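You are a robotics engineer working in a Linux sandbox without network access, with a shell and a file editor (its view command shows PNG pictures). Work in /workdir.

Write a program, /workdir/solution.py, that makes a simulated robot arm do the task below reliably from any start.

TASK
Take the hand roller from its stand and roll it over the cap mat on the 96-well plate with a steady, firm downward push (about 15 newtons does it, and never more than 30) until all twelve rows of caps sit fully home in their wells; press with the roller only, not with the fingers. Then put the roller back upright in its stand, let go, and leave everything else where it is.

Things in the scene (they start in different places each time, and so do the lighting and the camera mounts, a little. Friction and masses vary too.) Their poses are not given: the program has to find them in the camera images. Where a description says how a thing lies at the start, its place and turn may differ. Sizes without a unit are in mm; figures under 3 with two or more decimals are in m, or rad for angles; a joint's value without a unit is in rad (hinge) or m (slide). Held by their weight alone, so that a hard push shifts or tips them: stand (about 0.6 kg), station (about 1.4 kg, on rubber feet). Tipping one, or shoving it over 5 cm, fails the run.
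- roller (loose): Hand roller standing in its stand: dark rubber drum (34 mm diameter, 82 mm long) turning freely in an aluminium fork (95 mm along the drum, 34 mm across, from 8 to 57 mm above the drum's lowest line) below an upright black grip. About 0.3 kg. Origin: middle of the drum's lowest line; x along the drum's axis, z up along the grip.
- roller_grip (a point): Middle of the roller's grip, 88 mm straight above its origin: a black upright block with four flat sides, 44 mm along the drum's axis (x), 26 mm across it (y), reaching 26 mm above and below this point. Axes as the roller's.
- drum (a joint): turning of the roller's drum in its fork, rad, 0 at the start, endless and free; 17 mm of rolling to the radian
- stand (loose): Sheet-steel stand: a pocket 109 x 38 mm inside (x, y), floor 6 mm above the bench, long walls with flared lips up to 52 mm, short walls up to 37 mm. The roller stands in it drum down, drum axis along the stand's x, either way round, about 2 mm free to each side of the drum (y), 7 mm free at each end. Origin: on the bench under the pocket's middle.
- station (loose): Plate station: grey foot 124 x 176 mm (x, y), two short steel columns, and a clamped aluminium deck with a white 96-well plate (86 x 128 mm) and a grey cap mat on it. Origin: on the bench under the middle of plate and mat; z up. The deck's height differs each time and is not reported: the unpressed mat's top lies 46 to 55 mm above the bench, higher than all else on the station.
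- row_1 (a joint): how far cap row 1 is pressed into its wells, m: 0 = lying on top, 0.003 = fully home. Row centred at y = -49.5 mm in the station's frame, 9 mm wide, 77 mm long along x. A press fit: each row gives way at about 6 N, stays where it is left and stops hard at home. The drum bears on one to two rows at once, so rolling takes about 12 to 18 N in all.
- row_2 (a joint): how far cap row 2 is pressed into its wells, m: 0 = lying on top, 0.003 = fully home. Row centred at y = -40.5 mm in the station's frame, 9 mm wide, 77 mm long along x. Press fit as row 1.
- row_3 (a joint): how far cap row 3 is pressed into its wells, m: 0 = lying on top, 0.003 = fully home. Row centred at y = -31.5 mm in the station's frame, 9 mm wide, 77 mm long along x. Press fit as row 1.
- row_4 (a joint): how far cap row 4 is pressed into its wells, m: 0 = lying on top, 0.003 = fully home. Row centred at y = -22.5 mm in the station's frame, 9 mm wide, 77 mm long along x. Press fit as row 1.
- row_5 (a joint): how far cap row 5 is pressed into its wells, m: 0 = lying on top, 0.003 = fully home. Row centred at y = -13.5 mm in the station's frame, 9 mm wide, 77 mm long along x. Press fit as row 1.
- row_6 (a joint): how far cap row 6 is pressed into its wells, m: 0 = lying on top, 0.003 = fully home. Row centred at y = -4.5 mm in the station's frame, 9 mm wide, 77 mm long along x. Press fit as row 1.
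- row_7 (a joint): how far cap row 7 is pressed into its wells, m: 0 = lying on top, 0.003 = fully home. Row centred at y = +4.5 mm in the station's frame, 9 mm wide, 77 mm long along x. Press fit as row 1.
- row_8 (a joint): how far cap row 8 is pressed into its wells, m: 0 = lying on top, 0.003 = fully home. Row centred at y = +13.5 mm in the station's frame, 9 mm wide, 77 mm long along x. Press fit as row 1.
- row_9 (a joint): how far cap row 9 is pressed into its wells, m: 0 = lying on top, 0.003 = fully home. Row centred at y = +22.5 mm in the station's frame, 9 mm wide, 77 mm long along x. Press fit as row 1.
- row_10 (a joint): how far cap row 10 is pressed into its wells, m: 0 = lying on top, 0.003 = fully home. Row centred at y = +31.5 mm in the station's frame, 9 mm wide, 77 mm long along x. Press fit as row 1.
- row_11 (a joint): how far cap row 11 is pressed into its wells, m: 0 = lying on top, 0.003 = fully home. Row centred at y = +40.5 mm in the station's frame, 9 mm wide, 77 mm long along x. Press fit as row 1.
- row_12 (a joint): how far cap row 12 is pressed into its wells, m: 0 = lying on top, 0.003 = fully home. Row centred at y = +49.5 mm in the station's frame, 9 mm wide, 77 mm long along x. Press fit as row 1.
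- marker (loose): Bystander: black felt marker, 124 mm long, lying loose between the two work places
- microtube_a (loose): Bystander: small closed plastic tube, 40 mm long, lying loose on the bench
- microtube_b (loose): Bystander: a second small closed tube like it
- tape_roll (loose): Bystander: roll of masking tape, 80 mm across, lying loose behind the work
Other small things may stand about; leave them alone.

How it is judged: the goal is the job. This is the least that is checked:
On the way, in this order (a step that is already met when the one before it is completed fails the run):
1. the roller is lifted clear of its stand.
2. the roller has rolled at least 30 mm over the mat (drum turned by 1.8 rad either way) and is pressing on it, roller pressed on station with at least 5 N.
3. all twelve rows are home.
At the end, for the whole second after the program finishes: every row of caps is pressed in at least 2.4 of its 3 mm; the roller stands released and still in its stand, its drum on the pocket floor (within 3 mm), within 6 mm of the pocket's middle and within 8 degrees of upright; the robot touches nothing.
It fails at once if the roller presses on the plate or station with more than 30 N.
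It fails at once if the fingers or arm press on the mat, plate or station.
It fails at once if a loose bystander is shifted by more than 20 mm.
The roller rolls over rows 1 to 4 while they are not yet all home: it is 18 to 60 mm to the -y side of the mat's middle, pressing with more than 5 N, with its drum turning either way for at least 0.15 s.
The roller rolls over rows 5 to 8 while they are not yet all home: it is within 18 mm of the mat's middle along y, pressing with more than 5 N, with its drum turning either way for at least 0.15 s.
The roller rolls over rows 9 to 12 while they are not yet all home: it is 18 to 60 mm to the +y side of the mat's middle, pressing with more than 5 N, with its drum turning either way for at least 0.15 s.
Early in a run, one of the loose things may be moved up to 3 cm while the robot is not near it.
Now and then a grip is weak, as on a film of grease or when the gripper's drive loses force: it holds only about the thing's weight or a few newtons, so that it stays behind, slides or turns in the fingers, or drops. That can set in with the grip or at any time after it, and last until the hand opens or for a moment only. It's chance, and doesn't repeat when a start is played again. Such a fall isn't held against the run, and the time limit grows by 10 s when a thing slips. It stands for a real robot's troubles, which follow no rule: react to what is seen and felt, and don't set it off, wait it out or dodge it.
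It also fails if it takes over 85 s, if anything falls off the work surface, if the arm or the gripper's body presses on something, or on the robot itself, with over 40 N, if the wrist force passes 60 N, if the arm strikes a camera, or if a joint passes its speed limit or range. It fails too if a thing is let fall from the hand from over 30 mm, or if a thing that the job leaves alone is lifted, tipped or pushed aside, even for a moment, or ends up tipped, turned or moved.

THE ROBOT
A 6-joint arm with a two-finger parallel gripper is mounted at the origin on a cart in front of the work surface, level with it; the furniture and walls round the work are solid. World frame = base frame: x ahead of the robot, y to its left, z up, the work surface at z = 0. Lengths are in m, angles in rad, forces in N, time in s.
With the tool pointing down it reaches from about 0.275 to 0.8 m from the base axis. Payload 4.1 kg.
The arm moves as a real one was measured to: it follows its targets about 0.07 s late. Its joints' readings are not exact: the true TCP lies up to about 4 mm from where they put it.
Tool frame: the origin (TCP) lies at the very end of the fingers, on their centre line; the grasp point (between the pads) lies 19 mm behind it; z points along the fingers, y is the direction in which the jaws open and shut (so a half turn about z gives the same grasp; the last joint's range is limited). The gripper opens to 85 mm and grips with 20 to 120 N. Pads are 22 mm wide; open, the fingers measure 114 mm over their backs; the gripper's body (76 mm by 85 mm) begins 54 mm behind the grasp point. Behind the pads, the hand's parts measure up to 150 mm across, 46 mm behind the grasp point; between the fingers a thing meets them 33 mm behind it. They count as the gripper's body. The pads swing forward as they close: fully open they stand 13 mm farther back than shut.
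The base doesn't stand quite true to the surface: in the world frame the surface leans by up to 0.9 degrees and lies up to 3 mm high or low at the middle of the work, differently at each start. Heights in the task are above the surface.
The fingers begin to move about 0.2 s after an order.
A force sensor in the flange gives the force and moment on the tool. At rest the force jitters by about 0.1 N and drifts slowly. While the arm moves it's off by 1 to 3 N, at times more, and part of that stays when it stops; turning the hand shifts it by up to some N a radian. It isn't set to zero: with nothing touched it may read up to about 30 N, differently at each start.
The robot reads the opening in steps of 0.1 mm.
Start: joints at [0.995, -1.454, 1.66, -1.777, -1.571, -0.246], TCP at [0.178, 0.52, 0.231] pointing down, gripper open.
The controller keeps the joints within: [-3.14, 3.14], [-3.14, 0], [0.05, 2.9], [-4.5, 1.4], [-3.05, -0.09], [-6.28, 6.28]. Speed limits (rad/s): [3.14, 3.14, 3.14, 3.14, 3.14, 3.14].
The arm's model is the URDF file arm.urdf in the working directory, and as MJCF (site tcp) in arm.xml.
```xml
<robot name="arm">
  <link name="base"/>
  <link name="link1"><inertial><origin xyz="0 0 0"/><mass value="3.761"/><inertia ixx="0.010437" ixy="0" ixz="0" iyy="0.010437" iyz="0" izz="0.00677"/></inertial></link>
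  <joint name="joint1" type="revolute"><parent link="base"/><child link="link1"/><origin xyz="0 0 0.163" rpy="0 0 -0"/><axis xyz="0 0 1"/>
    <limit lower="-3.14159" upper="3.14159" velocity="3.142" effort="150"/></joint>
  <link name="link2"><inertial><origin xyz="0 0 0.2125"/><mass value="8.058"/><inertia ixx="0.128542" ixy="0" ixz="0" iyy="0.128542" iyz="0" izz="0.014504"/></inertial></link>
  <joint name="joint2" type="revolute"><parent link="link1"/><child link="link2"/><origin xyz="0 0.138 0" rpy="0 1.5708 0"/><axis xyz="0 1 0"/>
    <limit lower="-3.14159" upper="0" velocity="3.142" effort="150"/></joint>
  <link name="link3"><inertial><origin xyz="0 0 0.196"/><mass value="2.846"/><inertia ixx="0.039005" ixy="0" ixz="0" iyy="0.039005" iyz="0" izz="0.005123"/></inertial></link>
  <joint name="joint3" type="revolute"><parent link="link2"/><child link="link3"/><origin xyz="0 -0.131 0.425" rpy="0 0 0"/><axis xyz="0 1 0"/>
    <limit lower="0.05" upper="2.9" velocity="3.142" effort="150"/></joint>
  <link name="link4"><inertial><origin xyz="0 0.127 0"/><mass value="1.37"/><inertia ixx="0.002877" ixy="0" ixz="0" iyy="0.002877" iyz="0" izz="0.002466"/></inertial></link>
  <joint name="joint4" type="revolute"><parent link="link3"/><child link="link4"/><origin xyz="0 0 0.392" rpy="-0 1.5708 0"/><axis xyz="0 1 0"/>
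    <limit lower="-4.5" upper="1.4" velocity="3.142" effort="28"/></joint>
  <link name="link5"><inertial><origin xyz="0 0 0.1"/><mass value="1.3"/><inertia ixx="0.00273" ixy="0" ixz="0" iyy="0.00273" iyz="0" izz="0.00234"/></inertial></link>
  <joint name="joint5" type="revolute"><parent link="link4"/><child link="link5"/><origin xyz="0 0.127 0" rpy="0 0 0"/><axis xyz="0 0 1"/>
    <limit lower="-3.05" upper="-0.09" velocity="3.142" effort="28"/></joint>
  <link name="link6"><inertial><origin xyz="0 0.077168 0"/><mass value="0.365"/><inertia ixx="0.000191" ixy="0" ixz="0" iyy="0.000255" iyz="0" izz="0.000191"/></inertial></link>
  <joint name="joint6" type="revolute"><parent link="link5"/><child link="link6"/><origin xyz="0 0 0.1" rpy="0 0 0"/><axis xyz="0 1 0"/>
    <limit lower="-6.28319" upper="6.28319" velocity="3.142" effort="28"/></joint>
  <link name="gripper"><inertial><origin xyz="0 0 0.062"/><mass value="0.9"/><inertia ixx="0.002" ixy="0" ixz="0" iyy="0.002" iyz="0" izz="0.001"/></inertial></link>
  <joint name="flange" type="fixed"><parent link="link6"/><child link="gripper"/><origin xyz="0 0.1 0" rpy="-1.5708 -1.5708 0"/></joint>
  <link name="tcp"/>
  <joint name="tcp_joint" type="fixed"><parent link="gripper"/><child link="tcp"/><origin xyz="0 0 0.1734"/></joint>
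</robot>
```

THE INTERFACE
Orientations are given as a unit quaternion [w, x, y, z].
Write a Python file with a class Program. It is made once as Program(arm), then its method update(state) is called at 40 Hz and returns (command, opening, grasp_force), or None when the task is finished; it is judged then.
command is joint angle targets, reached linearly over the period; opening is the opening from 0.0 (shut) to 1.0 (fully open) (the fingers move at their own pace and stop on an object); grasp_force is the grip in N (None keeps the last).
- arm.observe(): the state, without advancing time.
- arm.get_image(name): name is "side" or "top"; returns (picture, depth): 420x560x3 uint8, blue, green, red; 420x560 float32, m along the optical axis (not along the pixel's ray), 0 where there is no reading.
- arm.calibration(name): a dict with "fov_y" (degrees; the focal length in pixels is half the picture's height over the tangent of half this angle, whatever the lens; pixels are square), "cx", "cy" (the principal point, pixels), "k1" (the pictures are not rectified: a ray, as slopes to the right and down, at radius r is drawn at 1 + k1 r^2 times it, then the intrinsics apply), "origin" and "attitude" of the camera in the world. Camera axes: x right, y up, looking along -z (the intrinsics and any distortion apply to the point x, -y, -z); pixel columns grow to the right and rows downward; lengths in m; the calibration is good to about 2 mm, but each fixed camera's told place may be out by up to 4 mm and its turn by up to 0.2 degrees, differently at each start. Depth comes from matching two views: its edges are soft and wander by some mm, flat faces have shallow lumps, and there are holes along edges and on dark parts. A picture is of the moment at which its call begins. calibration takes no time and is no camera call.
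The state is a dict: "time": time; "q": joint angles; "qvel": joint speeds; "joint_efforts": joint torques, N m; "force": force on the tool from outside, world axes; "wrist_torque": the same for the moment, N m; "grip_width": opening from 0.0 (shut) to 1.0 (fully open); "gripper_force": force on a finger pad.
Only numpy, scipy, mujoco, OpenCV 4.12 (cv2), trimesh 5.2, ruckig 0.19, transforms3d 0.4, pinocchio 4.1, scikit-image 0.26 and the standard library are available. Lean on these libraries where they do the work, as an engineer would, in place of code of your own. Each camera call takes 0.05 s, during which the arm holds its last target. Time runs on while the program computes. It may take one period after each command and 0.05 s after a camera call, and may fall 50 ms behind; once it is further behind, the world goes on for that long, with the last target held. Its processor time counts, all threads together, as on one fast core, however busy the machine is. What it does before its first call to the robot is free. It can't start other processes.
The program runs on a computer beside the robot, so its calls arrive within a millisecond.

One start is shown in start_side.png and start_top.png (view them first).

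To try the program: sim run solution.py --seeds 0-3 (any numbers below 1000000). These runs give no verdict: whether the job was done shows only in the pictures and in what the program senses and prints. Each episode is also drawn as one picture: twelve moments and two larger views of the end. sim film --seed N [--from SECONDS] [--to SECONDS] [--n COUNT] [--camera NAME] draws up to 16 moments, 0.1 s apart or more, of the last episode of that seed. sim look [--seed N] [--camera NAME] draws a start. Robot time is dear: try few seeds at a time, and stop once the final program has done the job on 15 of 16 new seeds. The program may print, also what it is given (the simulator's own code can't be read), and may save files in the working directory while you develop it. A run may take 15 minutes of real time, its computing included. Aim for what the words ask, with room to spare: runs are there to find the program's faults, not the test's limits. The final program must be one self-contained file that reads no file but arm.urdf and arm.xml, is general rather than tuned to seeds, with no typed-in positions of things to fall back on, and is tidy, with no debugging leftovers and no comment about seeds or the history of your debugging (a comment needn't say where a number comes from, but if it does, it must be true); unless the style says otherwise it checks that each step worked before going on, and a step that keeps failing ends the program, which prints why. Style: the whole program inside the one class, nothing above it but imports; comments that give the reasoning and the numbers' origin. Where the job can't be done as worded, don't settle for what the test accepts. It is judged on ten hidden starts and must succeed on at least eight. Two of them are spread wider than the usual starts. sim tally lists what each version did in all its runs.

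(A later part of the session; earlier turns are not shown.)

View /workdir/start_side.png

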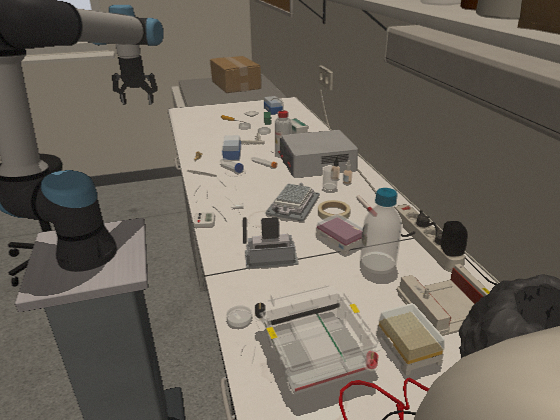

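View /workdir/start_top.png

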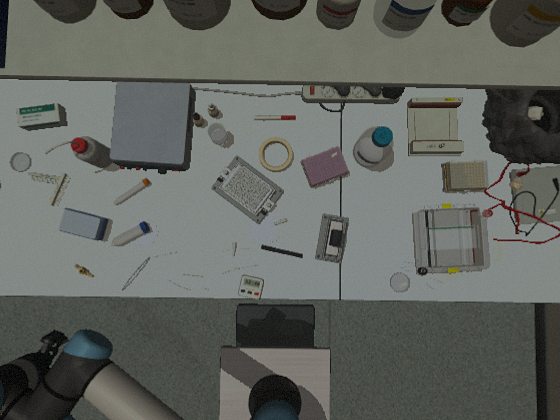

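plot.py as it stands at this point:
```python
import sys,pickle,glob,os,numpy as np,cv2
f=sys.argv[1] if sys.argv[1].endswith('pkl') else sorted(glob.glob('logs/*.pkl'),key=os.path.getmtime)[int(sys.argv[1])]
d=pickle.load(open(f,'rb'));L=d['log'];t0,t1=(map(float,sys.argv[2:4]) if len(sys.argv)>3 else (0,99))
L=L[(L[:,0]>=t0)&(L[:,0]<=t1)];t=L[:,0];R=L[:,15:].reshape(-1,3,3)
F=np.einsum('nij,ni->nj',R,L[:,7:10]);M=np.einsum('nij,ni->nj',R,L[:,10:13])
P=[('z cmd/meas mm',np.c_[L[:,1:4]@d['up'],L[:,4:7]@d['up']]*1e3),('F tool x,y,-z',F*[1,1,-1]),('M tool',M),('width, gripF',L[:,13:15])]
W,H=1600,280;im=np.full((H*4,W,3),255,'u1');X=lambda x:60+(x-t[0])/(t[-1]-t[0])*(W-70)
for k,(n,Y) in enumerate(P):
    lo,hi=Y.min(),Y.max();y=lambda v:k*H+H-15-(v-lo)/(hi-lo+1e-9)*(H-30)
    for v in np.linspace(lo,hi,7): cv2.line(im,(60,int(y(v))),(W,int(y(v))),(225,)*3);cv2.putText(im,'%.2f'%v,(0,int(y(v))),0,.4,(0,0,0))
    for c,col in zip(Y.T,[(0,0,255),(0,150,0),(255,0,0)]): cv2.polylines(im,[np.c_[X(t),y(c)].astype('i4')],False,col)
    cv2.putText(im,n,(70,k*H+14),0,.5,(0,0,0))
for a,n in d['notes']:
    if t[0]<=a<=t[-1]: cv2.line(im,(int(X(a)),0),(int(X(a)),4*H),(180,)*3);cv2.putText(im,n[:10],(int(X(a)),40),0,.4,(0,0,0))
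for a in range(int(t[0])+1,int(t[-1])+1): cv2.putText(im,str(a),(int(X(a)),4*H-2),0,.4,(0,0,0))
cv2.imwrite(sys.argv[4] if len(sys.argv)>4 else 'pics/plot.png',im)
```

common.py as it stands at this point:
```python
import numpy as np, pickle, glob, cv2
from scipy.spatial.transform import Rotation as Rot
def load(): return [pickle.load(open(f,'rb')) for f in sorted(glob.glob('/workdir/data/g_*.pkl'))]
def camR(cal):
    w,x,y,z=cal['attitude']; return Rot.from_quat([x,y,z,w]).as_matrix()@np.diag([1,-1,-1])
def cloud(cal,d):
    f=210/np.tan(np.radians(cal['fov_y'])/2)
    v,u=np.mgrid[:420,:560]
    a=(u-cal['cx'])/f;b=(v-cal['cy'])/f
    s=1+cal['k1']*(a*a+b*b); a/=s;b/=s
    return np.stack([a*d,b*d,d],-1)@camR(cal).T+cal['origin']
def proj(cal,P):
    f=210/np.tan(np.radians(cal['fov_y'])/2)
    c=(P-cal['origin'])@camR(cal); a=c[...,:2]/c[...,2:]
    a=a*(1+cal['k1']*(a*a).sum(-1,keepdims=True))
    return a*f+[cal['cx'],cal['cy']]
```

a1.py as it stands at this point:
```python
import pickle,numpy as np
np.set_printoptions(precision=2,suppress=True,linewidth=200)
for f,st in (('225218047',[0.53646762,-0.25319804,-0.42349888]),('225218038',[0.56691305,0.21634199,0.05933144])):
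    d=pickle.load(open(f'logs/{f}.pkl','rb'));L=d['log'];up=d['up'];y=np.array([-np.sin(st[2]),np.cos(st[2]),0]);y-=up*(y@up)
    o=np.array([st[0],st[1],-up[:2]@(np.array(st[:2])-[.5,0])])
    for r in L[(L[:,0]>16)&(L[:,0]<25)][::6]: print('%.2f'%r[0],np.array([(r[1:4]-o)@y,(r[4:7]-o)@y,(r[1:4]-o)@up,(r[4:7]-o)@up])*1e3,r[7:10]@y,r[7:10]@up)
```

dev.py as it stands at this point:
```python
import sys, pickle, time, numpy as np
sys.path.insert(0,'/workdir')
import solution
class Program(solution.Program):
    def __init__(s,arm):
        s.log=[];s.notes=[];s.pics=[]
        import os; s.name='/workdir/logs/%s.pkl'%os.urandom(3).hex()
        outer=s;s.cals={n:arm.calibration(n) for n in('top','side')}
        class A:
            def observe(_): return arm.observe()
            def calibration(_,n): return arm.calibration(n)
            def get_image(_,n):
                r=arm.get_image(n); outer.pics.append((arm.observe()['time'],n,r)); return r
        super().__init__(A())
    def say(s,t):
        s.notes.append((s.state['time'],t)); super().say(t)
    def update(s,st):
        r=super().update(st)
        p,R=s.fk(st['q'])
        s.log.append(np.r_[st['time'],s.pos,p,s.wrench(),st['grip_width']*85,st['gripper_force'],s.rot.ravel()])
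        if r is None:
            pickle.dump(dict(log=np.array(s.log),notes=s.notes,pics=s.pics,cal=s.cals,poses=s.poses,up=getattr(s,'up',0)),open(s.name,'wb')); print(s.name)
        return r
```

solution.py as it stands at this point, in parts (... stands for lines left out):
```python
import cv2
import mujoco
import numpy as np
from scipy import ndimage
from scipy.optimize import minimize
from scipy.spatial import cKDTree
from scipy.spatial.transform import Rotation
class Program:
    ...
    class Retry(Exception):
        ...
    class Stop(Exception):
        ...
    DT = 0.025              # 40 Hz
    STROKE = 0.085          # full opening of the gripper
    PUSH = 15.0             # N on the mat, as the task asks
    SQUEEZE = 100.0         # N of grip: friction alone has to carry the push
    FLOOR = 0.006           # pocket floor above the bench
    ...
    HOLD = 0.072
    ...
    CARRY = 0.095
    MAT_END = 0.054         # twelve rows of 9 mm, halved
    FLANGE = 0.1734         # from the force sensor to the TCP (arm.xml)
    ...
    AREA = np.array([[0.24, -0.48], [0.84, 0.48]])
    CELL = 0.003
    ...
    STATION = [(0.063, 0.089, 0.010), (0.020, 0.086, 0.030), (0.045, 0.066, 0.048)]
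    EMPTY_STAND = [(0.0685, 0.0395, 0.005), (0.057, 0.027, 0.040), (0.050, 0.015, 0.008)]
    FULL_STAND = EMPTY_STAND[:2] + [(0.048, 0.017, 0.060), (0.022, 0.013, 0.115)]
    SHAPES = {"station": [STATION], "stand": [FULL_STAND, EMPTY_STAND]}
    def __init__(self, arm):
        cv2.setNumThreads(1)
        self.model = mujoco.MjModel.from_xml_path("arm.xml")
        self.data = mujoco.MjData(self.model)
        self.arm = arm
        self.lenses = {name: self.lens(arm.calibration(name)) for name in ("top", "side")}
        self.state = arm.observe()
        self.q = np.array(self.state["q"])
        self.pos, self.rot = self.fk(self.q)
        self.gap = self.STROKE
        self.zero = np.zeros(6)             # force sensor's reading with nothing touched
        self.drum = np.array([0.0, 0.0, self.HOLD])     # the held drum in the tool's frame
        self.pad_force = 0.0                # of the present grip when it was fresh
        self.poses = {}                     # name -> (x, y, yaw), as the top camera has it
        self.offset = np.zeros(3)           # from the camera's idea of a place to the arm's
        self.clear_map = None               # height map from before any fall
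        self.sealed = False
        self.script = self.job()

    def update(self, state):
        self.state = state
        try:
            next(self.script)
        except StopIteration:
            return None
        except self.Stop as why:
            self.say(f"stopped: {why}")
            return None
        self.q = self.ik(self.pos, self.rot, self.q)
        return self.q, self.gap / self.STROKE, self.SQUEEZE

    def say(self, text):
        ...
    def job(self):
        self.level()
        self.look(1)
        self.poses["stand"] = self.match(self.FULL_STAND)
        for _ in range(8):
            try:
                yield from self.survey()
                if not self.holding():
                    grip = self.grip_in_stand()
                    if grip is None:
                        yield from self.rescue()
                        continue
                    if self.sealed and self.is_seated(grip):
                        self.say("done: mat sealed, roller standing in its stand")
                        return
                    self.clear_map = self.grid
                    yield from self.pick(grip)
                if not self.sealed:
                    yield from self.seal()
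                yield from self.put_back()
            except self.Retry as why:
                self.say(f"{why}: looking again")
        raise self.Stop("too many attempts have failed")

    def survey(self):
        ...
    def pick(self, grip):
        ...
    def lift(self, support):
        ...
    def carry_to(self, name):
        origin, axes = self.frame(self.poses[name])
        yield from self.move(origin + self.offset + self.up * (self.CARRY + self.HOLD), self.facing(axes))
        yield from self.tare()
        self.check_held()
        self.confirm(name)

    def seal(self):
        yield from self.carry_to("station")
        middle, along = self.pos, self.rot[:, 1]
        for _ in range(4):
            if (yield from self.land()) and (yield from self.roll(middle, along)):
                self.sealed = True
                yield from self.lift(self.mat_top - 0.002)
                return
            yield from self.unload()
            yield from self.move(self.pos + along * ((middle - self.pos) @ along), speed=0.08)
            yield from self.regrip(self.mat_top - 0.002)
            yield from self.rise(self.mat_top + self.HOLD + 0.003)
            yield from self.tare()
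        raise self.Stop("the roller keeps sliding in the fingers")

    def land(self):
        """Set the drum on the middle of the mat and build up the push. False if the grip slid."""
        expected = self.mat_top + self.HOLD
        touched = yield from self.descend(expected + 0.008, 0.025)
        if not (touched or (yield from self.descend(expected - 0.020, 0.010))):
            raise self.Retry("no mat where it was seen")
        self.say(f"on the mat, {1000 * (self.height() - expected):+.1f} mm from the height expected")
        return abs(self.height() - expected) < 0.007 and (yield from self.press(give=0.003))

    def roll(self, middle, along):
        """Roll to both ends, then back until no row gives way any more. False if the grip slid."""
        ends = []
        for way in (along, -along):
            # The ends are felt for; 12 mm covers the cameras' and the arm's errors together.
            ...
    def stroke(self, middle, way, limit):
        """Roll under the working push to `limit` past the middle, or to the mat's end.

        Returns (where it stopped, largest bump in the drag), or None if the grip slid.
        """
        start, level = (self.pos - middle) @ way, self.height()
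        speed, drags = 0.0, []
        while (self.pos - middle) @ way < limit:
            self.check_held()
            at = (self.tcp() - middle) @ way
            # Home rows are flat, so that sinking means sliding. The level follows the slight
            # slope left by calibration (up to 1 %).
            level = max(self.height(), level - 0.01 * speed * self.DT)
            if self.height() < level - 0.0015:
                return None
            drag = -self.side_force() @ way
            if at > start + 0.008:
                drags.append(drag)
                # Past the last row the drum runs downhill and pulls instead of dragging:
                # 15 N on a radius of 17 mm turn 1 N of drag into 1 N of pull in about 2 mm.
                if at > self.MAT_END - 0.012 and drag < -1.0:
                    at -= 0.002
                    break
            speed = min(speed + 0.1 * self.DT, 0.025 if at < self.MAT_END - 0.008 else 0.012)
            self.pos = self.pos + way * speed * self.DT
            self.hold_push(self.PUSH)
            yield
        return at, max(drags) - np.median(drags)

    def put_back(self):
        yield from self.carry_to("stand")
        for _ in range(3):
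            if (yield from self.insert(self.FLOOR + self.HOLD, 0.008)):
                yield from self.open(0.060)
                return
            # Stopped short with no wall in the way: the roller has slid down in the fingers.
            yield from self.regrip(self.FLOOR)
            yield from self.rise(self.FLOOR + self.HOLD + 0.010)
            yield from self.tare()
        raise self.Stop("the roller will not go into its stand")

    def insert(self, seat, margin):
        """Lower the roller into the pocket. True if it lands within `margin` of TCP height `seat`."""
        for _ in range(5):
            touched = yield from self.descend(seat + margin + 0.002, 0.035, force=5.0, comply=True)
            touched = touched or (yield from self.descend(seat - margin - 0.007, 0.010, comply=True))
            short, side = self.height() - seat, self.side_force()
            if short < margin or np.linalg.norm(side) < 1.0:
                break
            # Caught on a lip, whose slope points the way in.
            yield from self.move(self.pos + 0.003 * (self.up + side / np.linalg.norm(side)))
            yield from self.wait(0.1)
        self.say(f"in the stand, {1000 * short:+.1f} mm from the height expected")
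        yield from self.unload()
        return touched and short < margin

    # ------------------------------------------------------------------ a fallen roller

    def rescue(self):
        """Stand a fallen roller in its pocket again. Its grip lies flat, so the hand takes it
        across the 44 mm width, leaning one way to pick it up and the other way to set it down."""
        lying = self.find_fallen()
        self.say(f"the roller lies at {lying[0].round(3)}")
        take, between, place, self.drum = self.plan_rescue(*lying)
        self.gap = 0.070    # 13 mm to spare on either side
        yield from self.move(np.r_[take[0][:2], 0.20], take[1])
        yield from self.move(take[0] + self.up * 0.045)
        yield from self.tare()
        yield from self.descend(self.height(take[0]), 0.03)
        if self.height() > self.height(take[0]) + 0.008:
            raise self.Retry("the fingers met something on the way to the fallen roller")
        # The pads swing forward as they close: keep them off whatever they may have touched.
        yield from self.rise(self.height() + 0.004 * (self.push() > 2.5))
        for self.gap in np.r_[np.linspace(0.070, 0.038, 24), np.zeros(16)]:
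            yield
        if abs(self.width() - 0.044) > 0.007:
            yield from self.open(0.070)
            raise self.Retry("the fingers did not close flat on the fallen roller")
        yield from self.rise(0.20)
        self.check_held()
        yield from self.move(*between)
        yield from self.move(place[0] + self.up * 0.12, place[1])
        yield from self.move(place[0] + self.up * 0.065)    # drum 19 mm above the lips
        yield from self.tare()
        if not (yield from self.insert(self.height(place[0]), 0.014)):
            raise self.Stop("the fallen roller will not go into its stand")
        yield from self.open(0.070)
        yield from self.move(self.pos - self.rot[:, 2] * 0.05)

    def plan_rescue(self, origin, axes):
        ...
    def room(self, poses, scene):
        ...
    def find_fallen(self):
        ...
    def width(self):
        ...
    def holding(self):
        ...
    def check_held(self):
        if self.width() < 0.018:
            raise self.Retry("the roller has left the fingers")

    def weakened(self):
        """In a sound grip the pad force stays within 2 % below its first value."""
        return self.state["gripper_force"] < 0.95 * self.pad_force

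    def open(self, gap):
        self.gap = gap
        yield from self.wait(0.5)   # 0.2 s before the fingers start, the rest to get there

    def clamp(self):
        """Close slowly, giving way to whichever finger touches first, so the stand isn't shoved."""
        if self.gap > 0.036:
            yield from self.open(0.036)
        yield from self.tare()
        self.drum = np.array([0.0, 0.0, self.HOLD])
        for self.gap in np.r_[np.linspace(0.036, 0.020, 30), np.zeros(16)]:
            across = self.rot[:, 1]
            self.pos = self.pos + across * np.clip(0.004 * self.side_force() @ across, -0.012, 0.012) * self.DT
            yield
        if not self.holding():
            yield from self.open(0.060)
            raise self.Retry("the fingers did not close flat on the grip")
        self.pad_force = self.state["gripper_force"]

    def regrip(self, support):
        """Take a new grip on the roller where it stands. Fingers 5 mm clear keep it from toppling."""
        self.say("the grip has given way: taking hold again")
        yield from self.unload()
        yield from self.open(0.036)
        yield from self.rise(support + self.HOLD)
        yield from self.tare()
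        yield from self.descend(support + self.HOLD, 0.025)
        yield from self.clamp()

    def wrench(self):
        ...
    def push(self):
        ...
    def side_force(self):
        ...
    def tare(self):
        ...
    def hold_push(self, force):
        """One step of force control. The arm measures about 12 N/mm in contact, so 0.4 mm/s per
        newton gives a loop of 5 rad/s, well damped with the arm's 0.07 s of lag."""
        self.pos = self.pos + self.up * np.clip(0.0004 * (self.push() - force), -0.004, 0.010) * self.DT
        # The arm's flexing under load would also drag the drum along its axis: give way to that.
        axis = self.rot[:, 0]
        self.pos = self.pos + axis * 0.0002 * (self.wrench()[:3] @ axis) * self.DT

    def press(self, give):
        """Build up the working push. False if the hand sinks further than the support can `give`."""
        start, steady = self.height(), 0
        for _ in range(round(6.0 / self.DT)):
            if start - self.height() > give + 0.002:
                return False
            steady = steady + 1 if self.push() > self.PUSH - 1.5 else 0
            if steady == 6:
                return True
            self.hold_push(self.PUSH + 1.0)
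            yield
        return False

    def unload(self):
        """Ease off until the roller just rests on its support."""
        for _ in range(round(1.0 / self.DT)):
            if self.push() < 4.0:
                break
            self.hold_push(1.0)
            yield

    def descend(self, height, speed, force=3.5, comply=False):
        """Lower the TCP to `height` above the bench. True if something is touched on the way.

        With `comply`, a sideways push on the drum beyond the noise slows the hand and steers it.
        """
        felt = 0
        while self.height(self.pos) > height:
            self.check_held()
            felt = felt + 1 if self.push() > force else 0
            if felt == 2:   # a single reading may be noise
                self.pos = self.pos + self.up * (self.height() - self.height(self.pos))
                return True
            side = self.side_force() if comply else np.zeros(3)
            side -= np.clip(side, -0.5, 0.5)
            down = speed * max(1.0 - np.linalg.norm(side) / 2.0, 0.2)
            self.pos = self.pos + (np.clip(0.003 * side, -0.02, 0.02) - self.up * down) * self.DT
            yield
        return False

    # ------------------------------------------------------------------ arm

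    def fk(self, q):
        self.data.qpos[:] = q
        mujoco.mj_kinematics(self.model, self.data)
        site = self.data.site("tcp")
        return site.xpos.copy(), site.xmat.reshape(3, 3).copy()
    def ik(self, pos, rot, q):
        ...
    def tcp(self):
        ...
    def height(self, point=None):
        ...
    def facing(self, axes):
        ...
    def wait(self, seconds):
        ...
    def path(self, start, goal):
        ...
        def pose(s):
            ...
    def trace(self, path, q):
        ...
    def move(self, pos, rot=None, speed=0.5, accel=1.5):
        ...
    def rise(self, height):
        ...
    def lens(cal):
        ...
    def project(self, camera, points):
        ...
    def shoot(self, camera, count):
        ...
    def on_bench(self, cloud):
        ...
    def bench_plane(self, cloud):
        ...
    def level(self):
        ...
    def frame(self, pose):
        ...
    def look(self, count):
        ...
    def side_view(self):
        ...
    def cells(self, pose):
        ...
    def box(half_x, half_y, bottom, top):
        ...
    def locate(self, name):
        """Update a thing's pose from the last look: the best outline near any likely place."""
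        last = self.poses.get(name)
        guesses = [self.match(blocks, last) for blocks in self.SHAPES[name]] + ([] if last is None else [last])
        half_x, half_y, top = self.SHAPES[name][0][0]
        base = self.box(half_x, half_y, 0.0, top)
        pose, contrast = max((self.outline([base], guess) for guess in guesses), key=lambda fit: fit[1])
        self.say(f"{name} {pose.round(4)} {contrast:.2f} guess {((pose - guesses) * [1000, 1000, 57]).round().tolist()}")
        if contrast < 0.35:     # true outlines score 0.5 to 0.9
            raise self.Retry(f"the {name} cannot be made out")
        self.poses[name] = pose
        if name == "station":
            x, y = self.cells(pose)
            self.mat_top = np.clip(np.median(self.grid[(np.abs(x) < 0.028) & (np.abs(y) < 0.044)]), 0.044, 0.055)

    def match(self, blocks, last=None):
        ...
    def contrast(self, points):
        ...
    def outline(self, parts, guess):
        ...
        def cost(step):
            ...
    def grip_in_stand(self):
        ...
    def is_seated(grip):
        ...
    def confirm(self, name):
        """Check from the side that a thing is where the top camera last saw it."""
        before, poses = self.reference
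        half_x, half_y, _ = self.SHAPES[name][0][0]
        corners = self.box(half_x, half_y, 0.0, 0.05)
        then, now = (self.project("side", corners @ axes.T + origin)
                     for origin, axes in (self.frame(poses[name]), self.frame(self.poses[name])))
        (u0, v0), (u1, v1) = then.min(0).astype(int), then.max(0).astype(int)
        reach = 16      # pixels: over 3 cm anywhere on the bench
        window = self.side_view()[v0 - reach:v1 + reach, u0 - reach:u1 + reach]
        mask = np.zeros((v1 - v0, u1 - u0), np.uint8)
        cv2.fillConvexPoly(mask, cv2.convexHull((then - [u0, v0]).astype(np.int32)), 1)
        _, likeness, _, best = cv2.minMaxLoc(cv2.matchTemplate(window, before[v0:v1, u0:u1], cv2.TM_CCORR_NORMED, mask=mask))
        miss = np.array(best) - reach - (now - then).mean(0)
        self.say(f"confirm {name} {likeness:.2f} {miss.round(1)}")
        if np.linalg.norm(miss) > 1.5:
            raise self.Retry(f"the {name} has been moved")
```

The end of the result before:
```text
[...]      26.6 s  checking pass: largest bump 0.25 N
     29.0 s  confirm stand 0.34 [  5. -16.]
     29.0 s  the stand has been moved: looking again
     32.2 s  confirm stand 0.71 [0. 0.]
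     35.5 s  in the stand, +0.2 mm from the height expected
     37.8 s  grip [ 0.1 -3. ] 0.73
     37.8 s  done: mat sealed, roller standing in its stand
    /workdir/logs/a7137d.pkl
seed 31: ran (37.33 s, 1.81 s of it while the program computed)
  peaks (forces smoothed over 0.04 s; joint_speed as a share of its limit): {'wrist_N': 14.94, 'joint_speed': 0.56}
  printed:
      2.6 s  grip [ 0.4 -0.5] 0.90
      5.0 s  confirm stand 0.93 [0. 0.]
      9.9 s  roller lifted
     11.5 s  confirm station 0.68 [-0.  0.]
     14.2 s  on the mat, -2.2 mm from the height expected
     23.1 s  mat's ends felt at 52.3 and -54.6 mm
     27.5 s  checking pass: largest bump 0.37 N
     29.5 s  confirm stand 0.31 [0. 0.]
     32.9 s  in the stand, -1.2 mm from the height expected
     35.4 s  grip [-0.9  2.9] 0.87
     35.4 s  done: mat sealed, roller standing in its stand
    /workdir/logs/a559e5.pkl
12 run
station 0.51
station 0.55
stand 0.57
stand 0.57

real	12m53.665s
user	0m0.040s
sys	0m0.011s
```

```bash
cd /workdir; sed -n '/seed 24:/,/seed 25:/p' r1.txt | grep guess;  sim film --seed 24 --from 15 --to 33 --n 12 --camera side; sim film --seed 24 --from 45 --to 57.5 --n 6 --camera side; python3 plot.py logs/1377ad.pkl 11 35
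```

View /workdir/pics/plot.png

```text
      4.0 s  station [0.435  0.1067 0.1502] 0.65 guess [[0.0, -1.0, -0.0]]
      4.0 s  stand [ 0.5372 -0.271  -0.3712] 0.74 guess [[0.0, 5.0, 6.0], [-42.0, -40.0, 24.0], [3.0, 5.0, 6.0]]
      7.6 s  station [0.435  0.1066 0.1508] 0.65 guess [[0.0, -1.0, 0.0], [0.0, -0.0, 0.0]]
     48.6 s  station [0.435  0.1067 0.1501] 0.65 guess [[0.0, -1.0, -0.0], [-0.0, 0.0, -0.0]]
     48.6 s  stand [ 0.5379 -0.2689 -0.3767] 0.75 guess [[19.0, 19.0, 18.0], [1.0, 4.0, -0.0], [1.0, 2.0, -0.0]]
picture: /workdir/pics/part_4_24.png
picture: /workdir/pics/part_5_24.png
```

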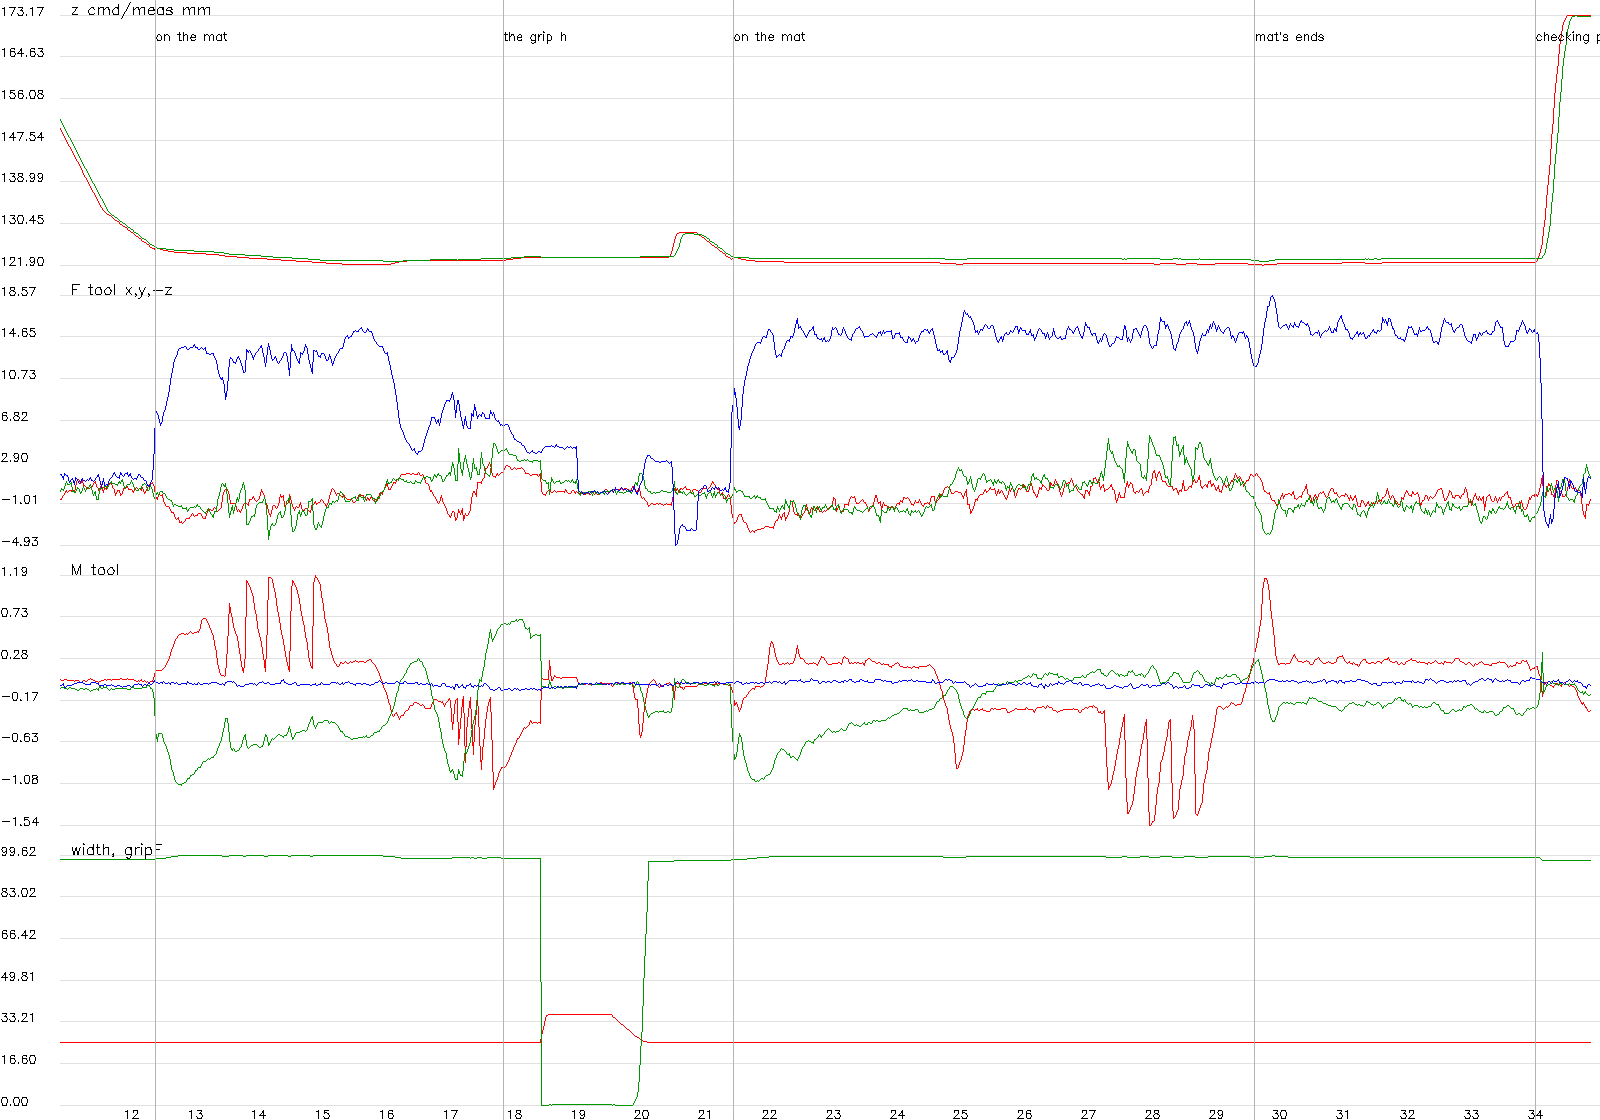

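View /workdir/pics/part_5_24.png

View /workdir/pics/film_48_24.png

```bash
cd /workdir; grep drawn r1.txt; sim film --seed 24 --from 53 --to 55 --n 2 --camera side; sim film --seed 24 --from 42 --to 49 --n 2 --camera side
```

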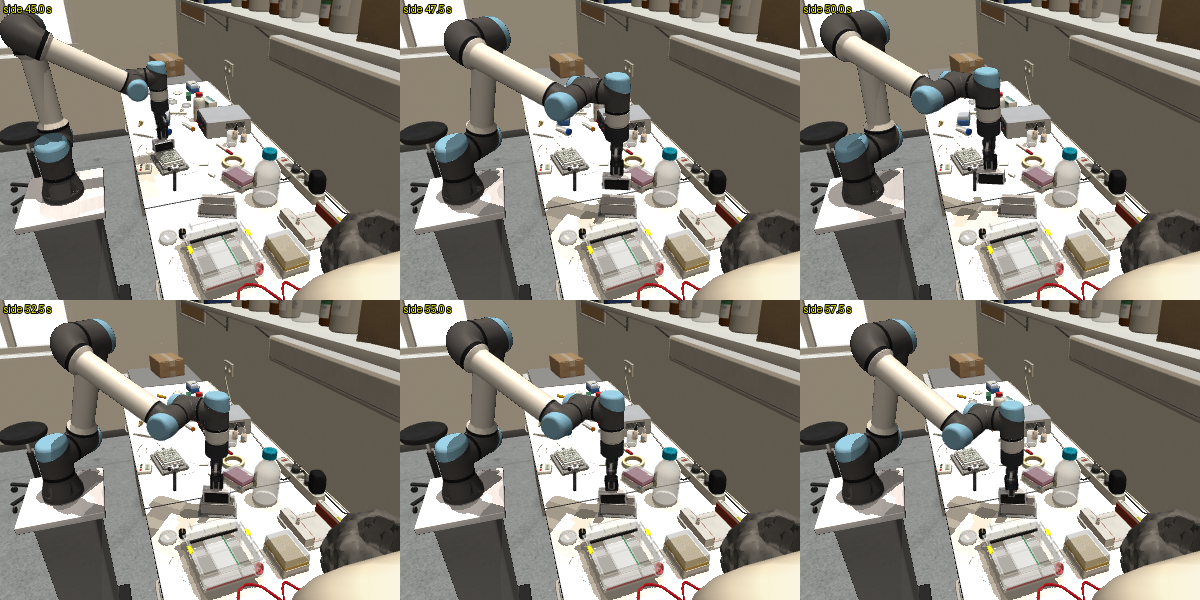

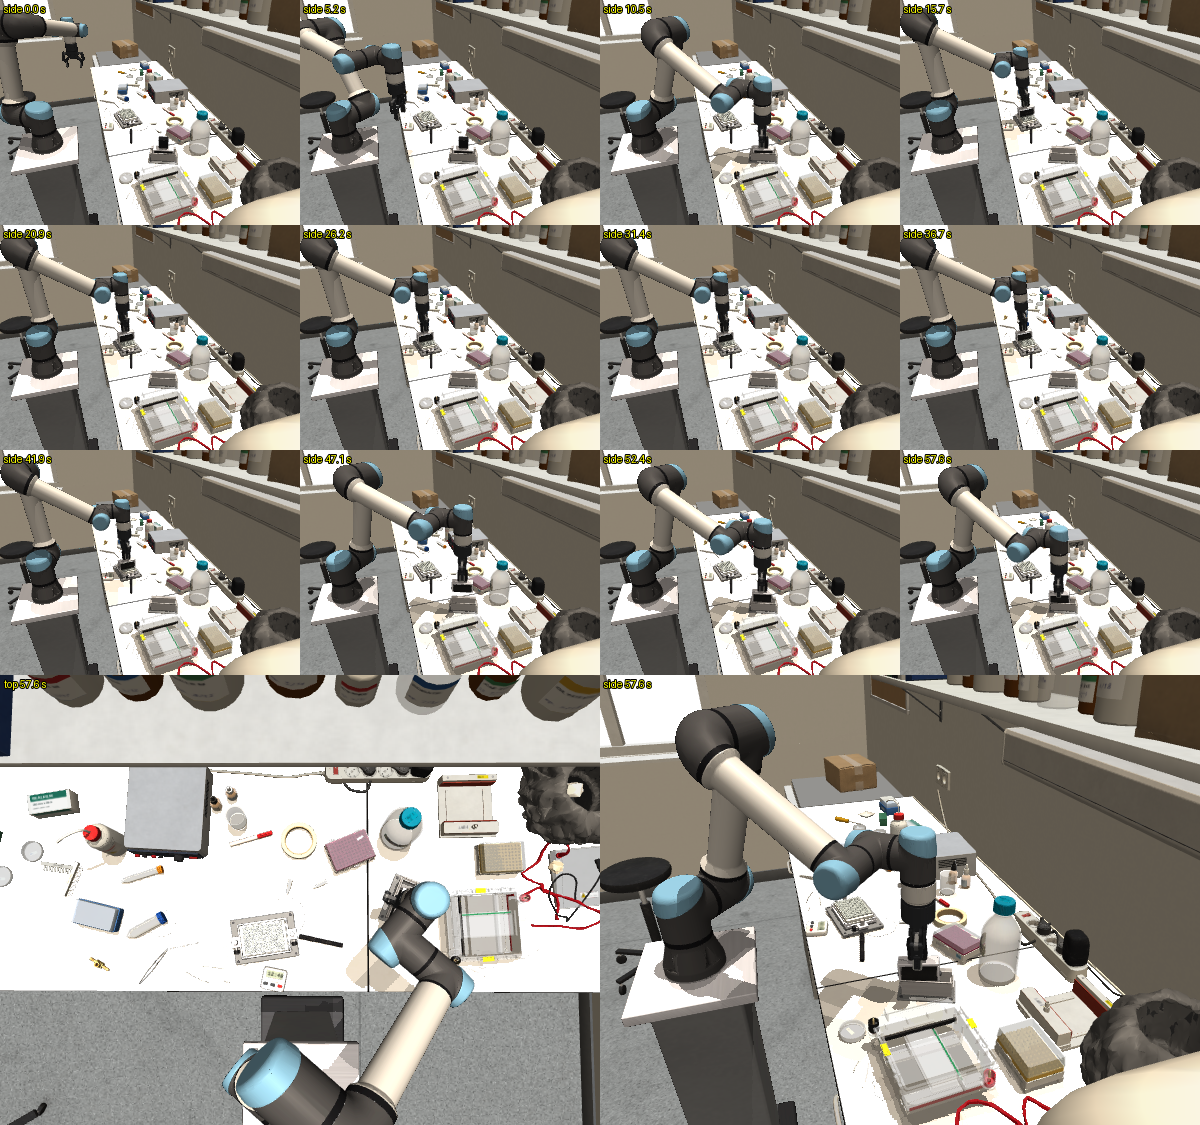

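```text
seed 20 drawn, picture: /workdir/pics/film_48_20.png
seed 21 drawn, picture: /workdir/pics/film_48_21.png
seed 22 drawn, picture: /workdir/pics/film_48_22.png
seed 23 drawn, picture: /workdir/pics/film_48_23.png
seed 24 drawn, picture: /workdir/pics/film_48_24.png
seed 25 drawn, picture: /workdir/pics/film_48_25.png
seed 26 drawn, picture: /workdir/pics/film_48_26.png
seed 27 drawn, picture: /workdir/pics/film_48_27.png
seed 28 drawn, picture: /workdir/pics/film_48_28.png
seed 29 drawn, picture: /workdir/pics/film_48_29.png
seed 30 drawn, picture: /workdir/pics/film_48_30.png
seed 31 drawn, picture: /workdir/pics/film_48_31.png
picture: /workdir/pics/part_6_24.png
picture: /workdir/pics/part_7_24.png
```

```bash
cd /workdir; python3 -c "
import cv2,numpy as np
a=cv2.imread('pics/part_6_24.png');b=cv2.imread('pics/part_7_24.png')
c=[a[220:340,270:390],a[220:340,870:990],b[160:280,200:320]]
cv2.imwrite('pics/z.png',cv2.resize(np.hstack(c),None,fx=5,fy=5,interpolation=cv2.INTER_CUBIC))"
```

View /workdir/pics/z.png

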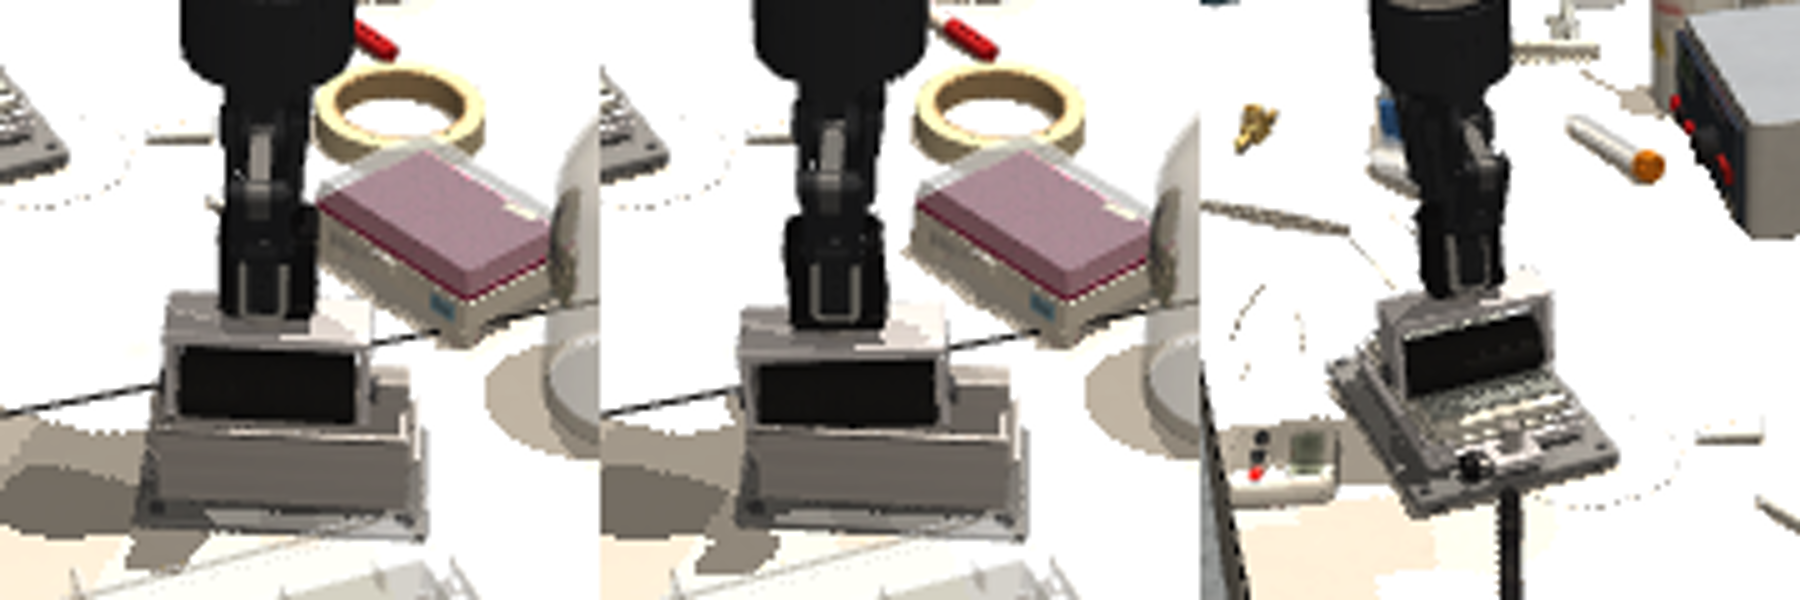

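```bash
cd /workdir; cat > off3.py <<'E'
import sys,re; from common import *; import solution
np.set_printoptions(precision=2,suppress=True,linewidth=200)
for f in re.findall(r'logs/(\w+)\.pkl',open('r1.txt').read()):
    d=pickle.load(open(f'logs/{f}.pkl','rb'))
    sides=[(p[0],p[2]) for p in d['pics'] if p[1]=='side']
    class A:
        def observe(_): return dict(q=[0.995,-1.454,1.66,-1.777,-1.571,-0.246],time=0)
        def calibration(_,n): return d['cal'][n]
        def get_image(_,n): return A.src
    p=solution.Program(A());p.up=d['up'];p.bench=np.array([.54,0,0])
    A.src=sides[1][1];before=p.side_view();out=[]
    for k in (2,4):
      A.src=sides[k][1];now=p.side_view()
      for top in (.05,.035,.02):
        o,ax=p.frame(d['poses']['stand']);then=p.project('side',p.box(.0685,.0395,0,top)@ax.T+o)
        (u0,v0),(u1,v1)=then.min(0).astype(int),then.max(0).astype(int);r=16
        mask=np.zeros((v1-v0,u1-u0),'u1');cv2.fillConvexPoly(mask,cv2.convexHull((then-[u0,v0]).astype('i4')),1)
        S=cv2.matchTemplate(now[v0-r:v1+r,u0-r:u1+r],before[v0:v1,u0:u1],cv2.TM_CCORR_NORMED,mask=mask)
        c=S[r,r];S[r-1:r+2,r-1:r+2]=-1;out.append('%.2f/%.2f'%(c,S.max()))
    print(f,out)
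E
python3 off3.py
```

```text
eb6391 ['0.99/0.73', '1.00/0.78', '1.00/0.82', '0.32/0.29', '0.31/0.32', '0.39/0.32']
1377ad ['0.96/0.67', '0.96/0.78', '0.98/0.75', '0.06/0.38', '0.20/0.40', '0.48/0.48']
867fe2 ['0.85/0.58', '0.85/0.64', '0.87/0.71', '0.34/0.26', '0.44/0.31', '0.54/0.39']
e7f233 ['0.98/0.66', '0.97/0.69', '0.96/0.69', '0.40/0.41', '0.65/0.47', '0.82/0.58']
5649fc ['1.00/0.67', '1.00/0.73', '1.00/0.71', '0.52/0.32', '0.58/0.39', '0.77/0.54']
8aefc0 ['0.89/0.56', '0.83/0.59', '0.82/0.58', '0.23/0.38', '0.41/0.64', '0.72/0.71']
4b96a5 ['0.97/0.82', '0.97/0.86', '0.99/0.87', '0.32/0.33', '0.38/0.49', '0.51/0.38']
1ad806 ['0.96/0.65', '0.95/0.69', '0.97/0.70', '0.55/0.45', '0.58/0.45', '0.79/0.65']
3583aa ['0.74/0.51', '0.80/0.55', '0.81/0.56', '0.37/0.40', '0.58/0.56', '0.74/0.59']
a7137d ['0.96/0.77', '0.95/0.79', '0.96/0.73', '0.09/0.34', '0.35/0.49', '0.70/0.46']
a559e5 ['0.93/0.75', '0.93/0.81', '0.93/0.86', '0.31/0.27', '0.33/0.27', '0.34/0.30']
```

```bash
cd /workdir; python3 - <<'E'
import re
s=open('solution.py').read()
def rep(a,b,new):
    global s
    i=s.index(a);j=s.index(b,i) if b else len(s); s=s[:i]+new+s[j:]
def sub(a,b):
    global s
    assert s.count(a)==1,(a,s.count(a)); s=s.replace(a,b)
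rep("        self.gap = self.STROKE\n","    def update",'''        self.gap = self.STROKE              # commanded opening
        self.zero = np.zeros(6)             # force sensor's reading with nothing touched
        self.drum = np.array([0.0, 0.0, self.HOLD])     # the held drum in the tool's frame
        self.pad_force = 0.0                # of the present grip when it was fresh
        self.floor = 0.0                    # TCP height below which the grip must be sliding
        self.bench = self.up = None         # a point of the bench, and its normal
        self.picture = self.grid = None     # the last look from above
        self.clear_map = None               # height map from before any fall
        self.reference = None               # side picture, and the poses when it was taken
        self.poses = {}                     # name -> (x, y, yaw), as the top camera has it
        self.moved = set()                  # names of things seen to have been moved
        self.mat_top = None
        self.offset = np.zeros(3)           # from the camera's idea of a place to the arm's
        self.sealed = False
        self.script = self.job()

''')
sub('''        self.check_held()
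        self.confirm(name)
''','''        self.check_held()
''')
rep("    def seal(self)","    def land(self)",'''    def seal(self):
        yield from self.carry_to("station")
        self.confirm("station")
        # Rolling ends on the side away from the stand, where the arm doesn't hide it from above.
        middle, along = self.pos, self.rot[:, 1]
        along = along * np.sign(along[:2] @ (middle[:2] - self.poses["stand"][:2]))
        support = self.mat_top - 0.002      # rows may be anywhere in their 3 mm of travel
        for _ in range(4):
            if (yield from self.land()) and (yield from self.roll(middle, along)):
                break
            yield from self.unload()
            yield from self.move(self.pos + along * ((middle - self.pos) @ along), speed=0.08)
            yield from self.regrip(support)
            yield from self.rise(self.mat_top + self.HOLD + 0.003)
            yield from self.tare()
        else:
            raise self.Stop("the roller keeps sliding in the fingers")
        self.sealed = True
        yield from self.unload()
        self.look(2)
        self.locate("stand")
        yield from self.lift(support)

''')
sub('''        self.say(f"on the mat, {1000 * (self.height() - expected):+.1f} mm from the height expected")
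''','''        self.say(f"on the mat, {1000 * (self.height() - expected):+.1f} mm from the height expected")
        # Depth and arm agree to about 3 mm; much more means the roller slid on the way here.
''')
sub('''        start, level = (self.pos - middle) @ way, self.height()
        speed, drags = 0.0, []
''','''        start, speed, drags = (self.pos - middle) @ way, 0.0, []
''')
rep("            # Home rows are flat","            drag = ",'''            if self.sliding():
                return None
''')
rep("    def put_back(self)","    # ------------------------------------------------------------------ a fallen",'''    def put_back(self):
        yield from self.carry_to("stand")
        yield from self.insert(self.FLOOR + self.HOLD, 0.008)
        yield from self.open(0.060)

    def insert(self, seat, margin):
        """Lower the roller on to the pocket floor, expected within `margin` of TCP height `seat`."""
        length, across, _ = self.frame(self.poses["stand"])[1].T
        # With 7 mm free at each end, steps of 9 mm along the drum cannot skip the pocket.
        shifts = [self.pos + length * shift for shift in (0.009, -0.009, 0.018, -0.018)]
        highest = -np.inf
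        for _ in range(8):
            touched = yield from self.descend(seat + margin + 0.002, 0.035, force=5.0, steer=across)
            if not (touched or (yield from self.descend(seat - margin - 0.007, 0.010, steer=across))):
                raise self.Retry("no pocket floor where the stand was seen")
            short, side = self.height() - seat, self.side_force() @ across
            self.say(f"in the stand, {1000 * short:+.1f} mm from the height expected")
            if short < margin:
                yield from self.unload()
                return
            highest = max(highest, self.height())
            yield from self.rise(highest + 0.003)
            if short > 0.034 and abs(side) > 1.0:
                # Above the short walls (31 mm over the floor) it is a lip, whose slope points inwards.
                yield from self.move(self.pos + across * 0.003 * np.sign(side))
                continue
            if not shifts:
                break
            # Either it sits on a short wall, or it has slid down in the fingers and is home already.
            way = length * ((shifts.pop(0) - self.pos) @ length)
            if (yield from self.feel_along(way)):
                # Only from inside can it meet a wall sideways: back to the middle and set it down.
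                yield from self.move(self.pos - 0.007 * way / np.linalg.norm(way))
                seat = self.height() - 0.003
        raise self.Stop("the roller will not go into its stand")

''')
sub('''        if not (yield from self.insert(self.height(place[0]), 0.014)):
            raise self.Stop("the fallen roller will not go into its stand")
''','''        yield from self.insert(self.height(place[0]), 0.014)
''')
sub('''    def open(self, gap):''','''    def sliding(self):
        return self.weakened() or self.height() < self.floor

    def open(self, gap):''')
sub("np.linspace(0.036, 0.020, 30), np.zeros(16)","np.linspace(0.036, 0.022, 50), np.zeros(16)")
sub('''        yield from self.descend(support + self.HOLD, 0.025)
        yield from self.clamp()''','''        if (yield from self.descend(support + self.HOLD, 0.025)):
            yield from self.rise(self.height() + 0.012)     # the hand met the roller: too deep to close
        yield from self.clamp()''')
rep("        # The arm's flexing","    def unload",'''
    def press(self, give):
        """Build up the working push on a support that can `give`. False if the grip slides."""
        self.floor, steady = self.height() - give - 0.002, 0
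        for _ in range(round(6.0 / self.DT)):
            if self.sliding():
                return False
            steady = steady + 1 if self.push() > self.PUSH - 0.5 else 0
            if steady == 6:
                return True
            self.hold_push(self.PUSH + 1.5)     # aiming high ends the approach in finite time
            yield
        return False

''')
rep("    def descend(self","    # ------------------------------------------------------------------ arm",'''    def descend(self, height, speed, force=3.5, steer=(0.0, 0.0, 0.0)):
        """Lower the TCP to `height` above the bench. True if something is touched on the way.

        A sideways push on the drum along `steer` slows the hand and makes it give way.
        """
        felt = 0
        while self.height(self.pos) > height:
            self.check_held()
            felt = felt + 1 if self.push() > force else 0
            if felt == 2:   # a single reading may be noise
                self.pos = self.pos + self.up * (self.height() - self.height(self.pos))
                return True
            side = self.side_force() @ steer
            side -= np.clip(side, -0.5, 0.5)
            down = speed * max(1.0 - abs(side) / 2.0, 0.2)
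            self.pos = self.pos + (np.multiply(steer, np.clip(0.003 * side, -0.02, 0.02)) - self.up * down) * self.DT
            yield
        return False

    def feel_along(self, way):
        """Shift the drum sideways by `way` at 10 mm/s. True if a wall stops it."""
        steps = int(np.linalg.norm(way) / 0.010 / self.DT) + 1
        for _ in range(steps):
            if self.side_force() @ way < -1.5 * np.linalg.norm(way):
                return True
            self.pos = self.pos + way / steps
            yield
        return False

''')
sub('''        before, poses = self.reference
''','''        if name in self.moved:      # a thing is moved once at most, and has been found again
            return
        before, poses = self.reference
''')
sub("_, likeness, _, best = cv2.minMaxLoc(cv2.matchTemplate(window, before[v0:v1, u0:u1], cv2.TM_CCORR_NORMED, mask=mask))","best = cv2.minMaxLoc(cv2.matchTemplate(window, before[v0:v1, u0:u1], cv2.TM_CCORR_NORMED, mask=mask))[3]")
sub('''        if np.linalg.norm(miss) > 1.5:
''','''        if np.linalg.norm(miss) > 1.5:      # whole pixels, so allow for rounding
            self.moved.add(name)
''')
s=re.sub(r'        self\.say\(f"(confirm|grip \{|fallen|plans|\{name\} \{pose).*\n','',s)
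sub('''                        self.say("done: mat sealed, roller standing in its stand")''','''                        self.say(f"done: mat sealed, roller in its stand, grip {(1000 * grip).round(1)} mm off centre")''')
sub('''        self.poses[name] = pose
''','''        if last is None or np.linalg.norm((pose - last)[:2]) > 0.002:
            self.say(f"{name} at {pose.round(3)}")
        self.poses[name] = pose
''')
open('solution.py','w').write(s)
s=open('dev.py').read().replace("super().say(t)","super().say(t)\n        if s.log: pickle.dump(dict(log=np.array(s.log),notes=s.notes,up=s.up),open(s.name,'wb'))").replace("outer=s;","print(s.name);outer=s;").replace("; print(s.name)","")
open('dev.py','w').write(s)
E
cat > skew.py <<'E'
import sys; sys.path.insert(0,'/workdir')
import numpy as np, dev
class Program(dev.Program):
    """Development only: aims the return 13 mm off along the drum and 5 mm across it."""
    first=True
    def put_back(s):
        if s.first: s.offset=s.offset+s.frame(s.poses['stand'])[1]@[.013,.005,0]
        s.first=False
        yield from super().put_back()
E
(sim run dev.py --seeds 24; sim run dev.py --seeds 21;  sim run skew.py --seeds 22-23) 2>&1
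```

```text
seed 24: ran (38.2 s, 1.97 s of it while the program computed)
  peaks (forces smoothed over 0.04 s; joint_speed as a share of its limit): {'wrist_N': 16.99, 'joint_speed': 0.57}
  printed:
    /workdir/logs/70d513.pkl
      2.5 s  station at [0.435 0.107 0.151]
      2.5 s  stand at [ 0.537 -0.271 -0.372]
      9.8 s  roller lifted
     14.2 s  on the mat, -0.5 mm from the height expected
     22.7 s  mat's ends felt at 50.5 and -56.4 mm
     27.0 s  checking pass: largest bump 0.36 N
     33.5 s  in the stand, -1.5 mm from the height expected
     36.0 s  done: mat sealed, roller in its stand, grip [-0.2  3.2] mm off centre
seed 24 drawn, picture: /workdir/pics/film_49_24.png
1 run
seed 21: ran (36.78 s, 1.8 s of it while the program computed)
  peaks (forces smoothed over 0.04 s; joint_speed as a share of its limit): {'wrist_N': 17.41, 'joint_speed': 0.56}
  printed:
    /workdir/logs/ad8ae9.pkl
      1.8 s  station at [ 0.452 -0.08   0.078]
      1.8 s  stand at [ 0.486  0.168 -0.35 ]
      5.0 s  station at [ 0.468 -0.106  0.077]
      9.1 s  roller lifted
     12.9 s  on the mat, -0.4 mm from the height expected
     22.1 s  mat's ends felt at 56.3 and -50.7 mm
     26.5 s  checking pass: largest bump 0.47 N
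     32.6 s  in the stand, -1.6 mm from the height expected
     34.9 s  done: mat sealed, roller in its stand, grip [-0.3  2.5] mm off centre
seed 21 drawn, picture: /workdir/pics/film_50_21.png
1 run
seed 22: ran (44.15 s, 1.23 s of it while the program computed)
  peaks (forces smoothed over 0.04 s; joint_speed as a share of its limit): {'wrist_N': 20.62, 'joint_speed': 0.57}
  printed:
    /workdir/logs/d1eb56.pkl
      2.5 s  station at [0.472 0.182 0.18 ]
      2.5 s  stand at [ 0.45  -0.183  0.301]
      5.5 s  station at [0.49  0.171 0.181]
      9.4 s  roller lifted
     13.5 s  on the mat, +0.1 mm from the height expected
     22.6 s  mat's ends felt at 54.8 and -52.3 mm
     27.0 s  checking pass: largest bump 0.46 N
     31.8 s  in the stand, +30.4 mm from the height expected
     33.1 s  in the stand, +29.7 mm from the height expected
     35.4 s  in the stand, +30.0 mm from the height expected
     38.5 s  in the stand, +29.8 mm from the height expected
     42.6 s  in the stand, +30.1 mm from the height expected
     42.9 s  stopped: the roller will not go into its stand
seed 23: ran (43.42 s, 2.02 s of it while the program computed)
  peaks (forces smoothed over 0.04 s; joint_speed as a share of its limit): {'wrist_N': 18.35, 'joint_speed': 0.5}
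  printed:
    /workdir/logs/b19730.pkl
      1.9 s  station at [ 0.437 -0.095 -0.092]
      1.9 s  stand at [ 0.574  0.21  -0.256]
      9.9 s  roller lifted
     13.6 s  on the mat, +2.4 mm from the height expected
     22.3 s  mat's ends felt at 51.4 and -55.5 mm
     26.7 s  checking pass: largest bump 0.40 N
     31.3 s  in the stand, +31.7 mm from the height expected
     32.6 s  in the stand, +31.5 mm from the height expected
     34.8 s  in the stand, +31.7 mm from the height expected
     37.9 s  in the stand, +31.5 mm from the height expected
     41.9 s  in the stand, +31.6 mm from the height expected
     42.1 s  stopped: the roller will not go into its stand
seed 22 drawn, picture: /workdir/pics/film_52_22.png
seed 23 drawn, picture: /workdir/pics/film_52_23.png
2 run
```

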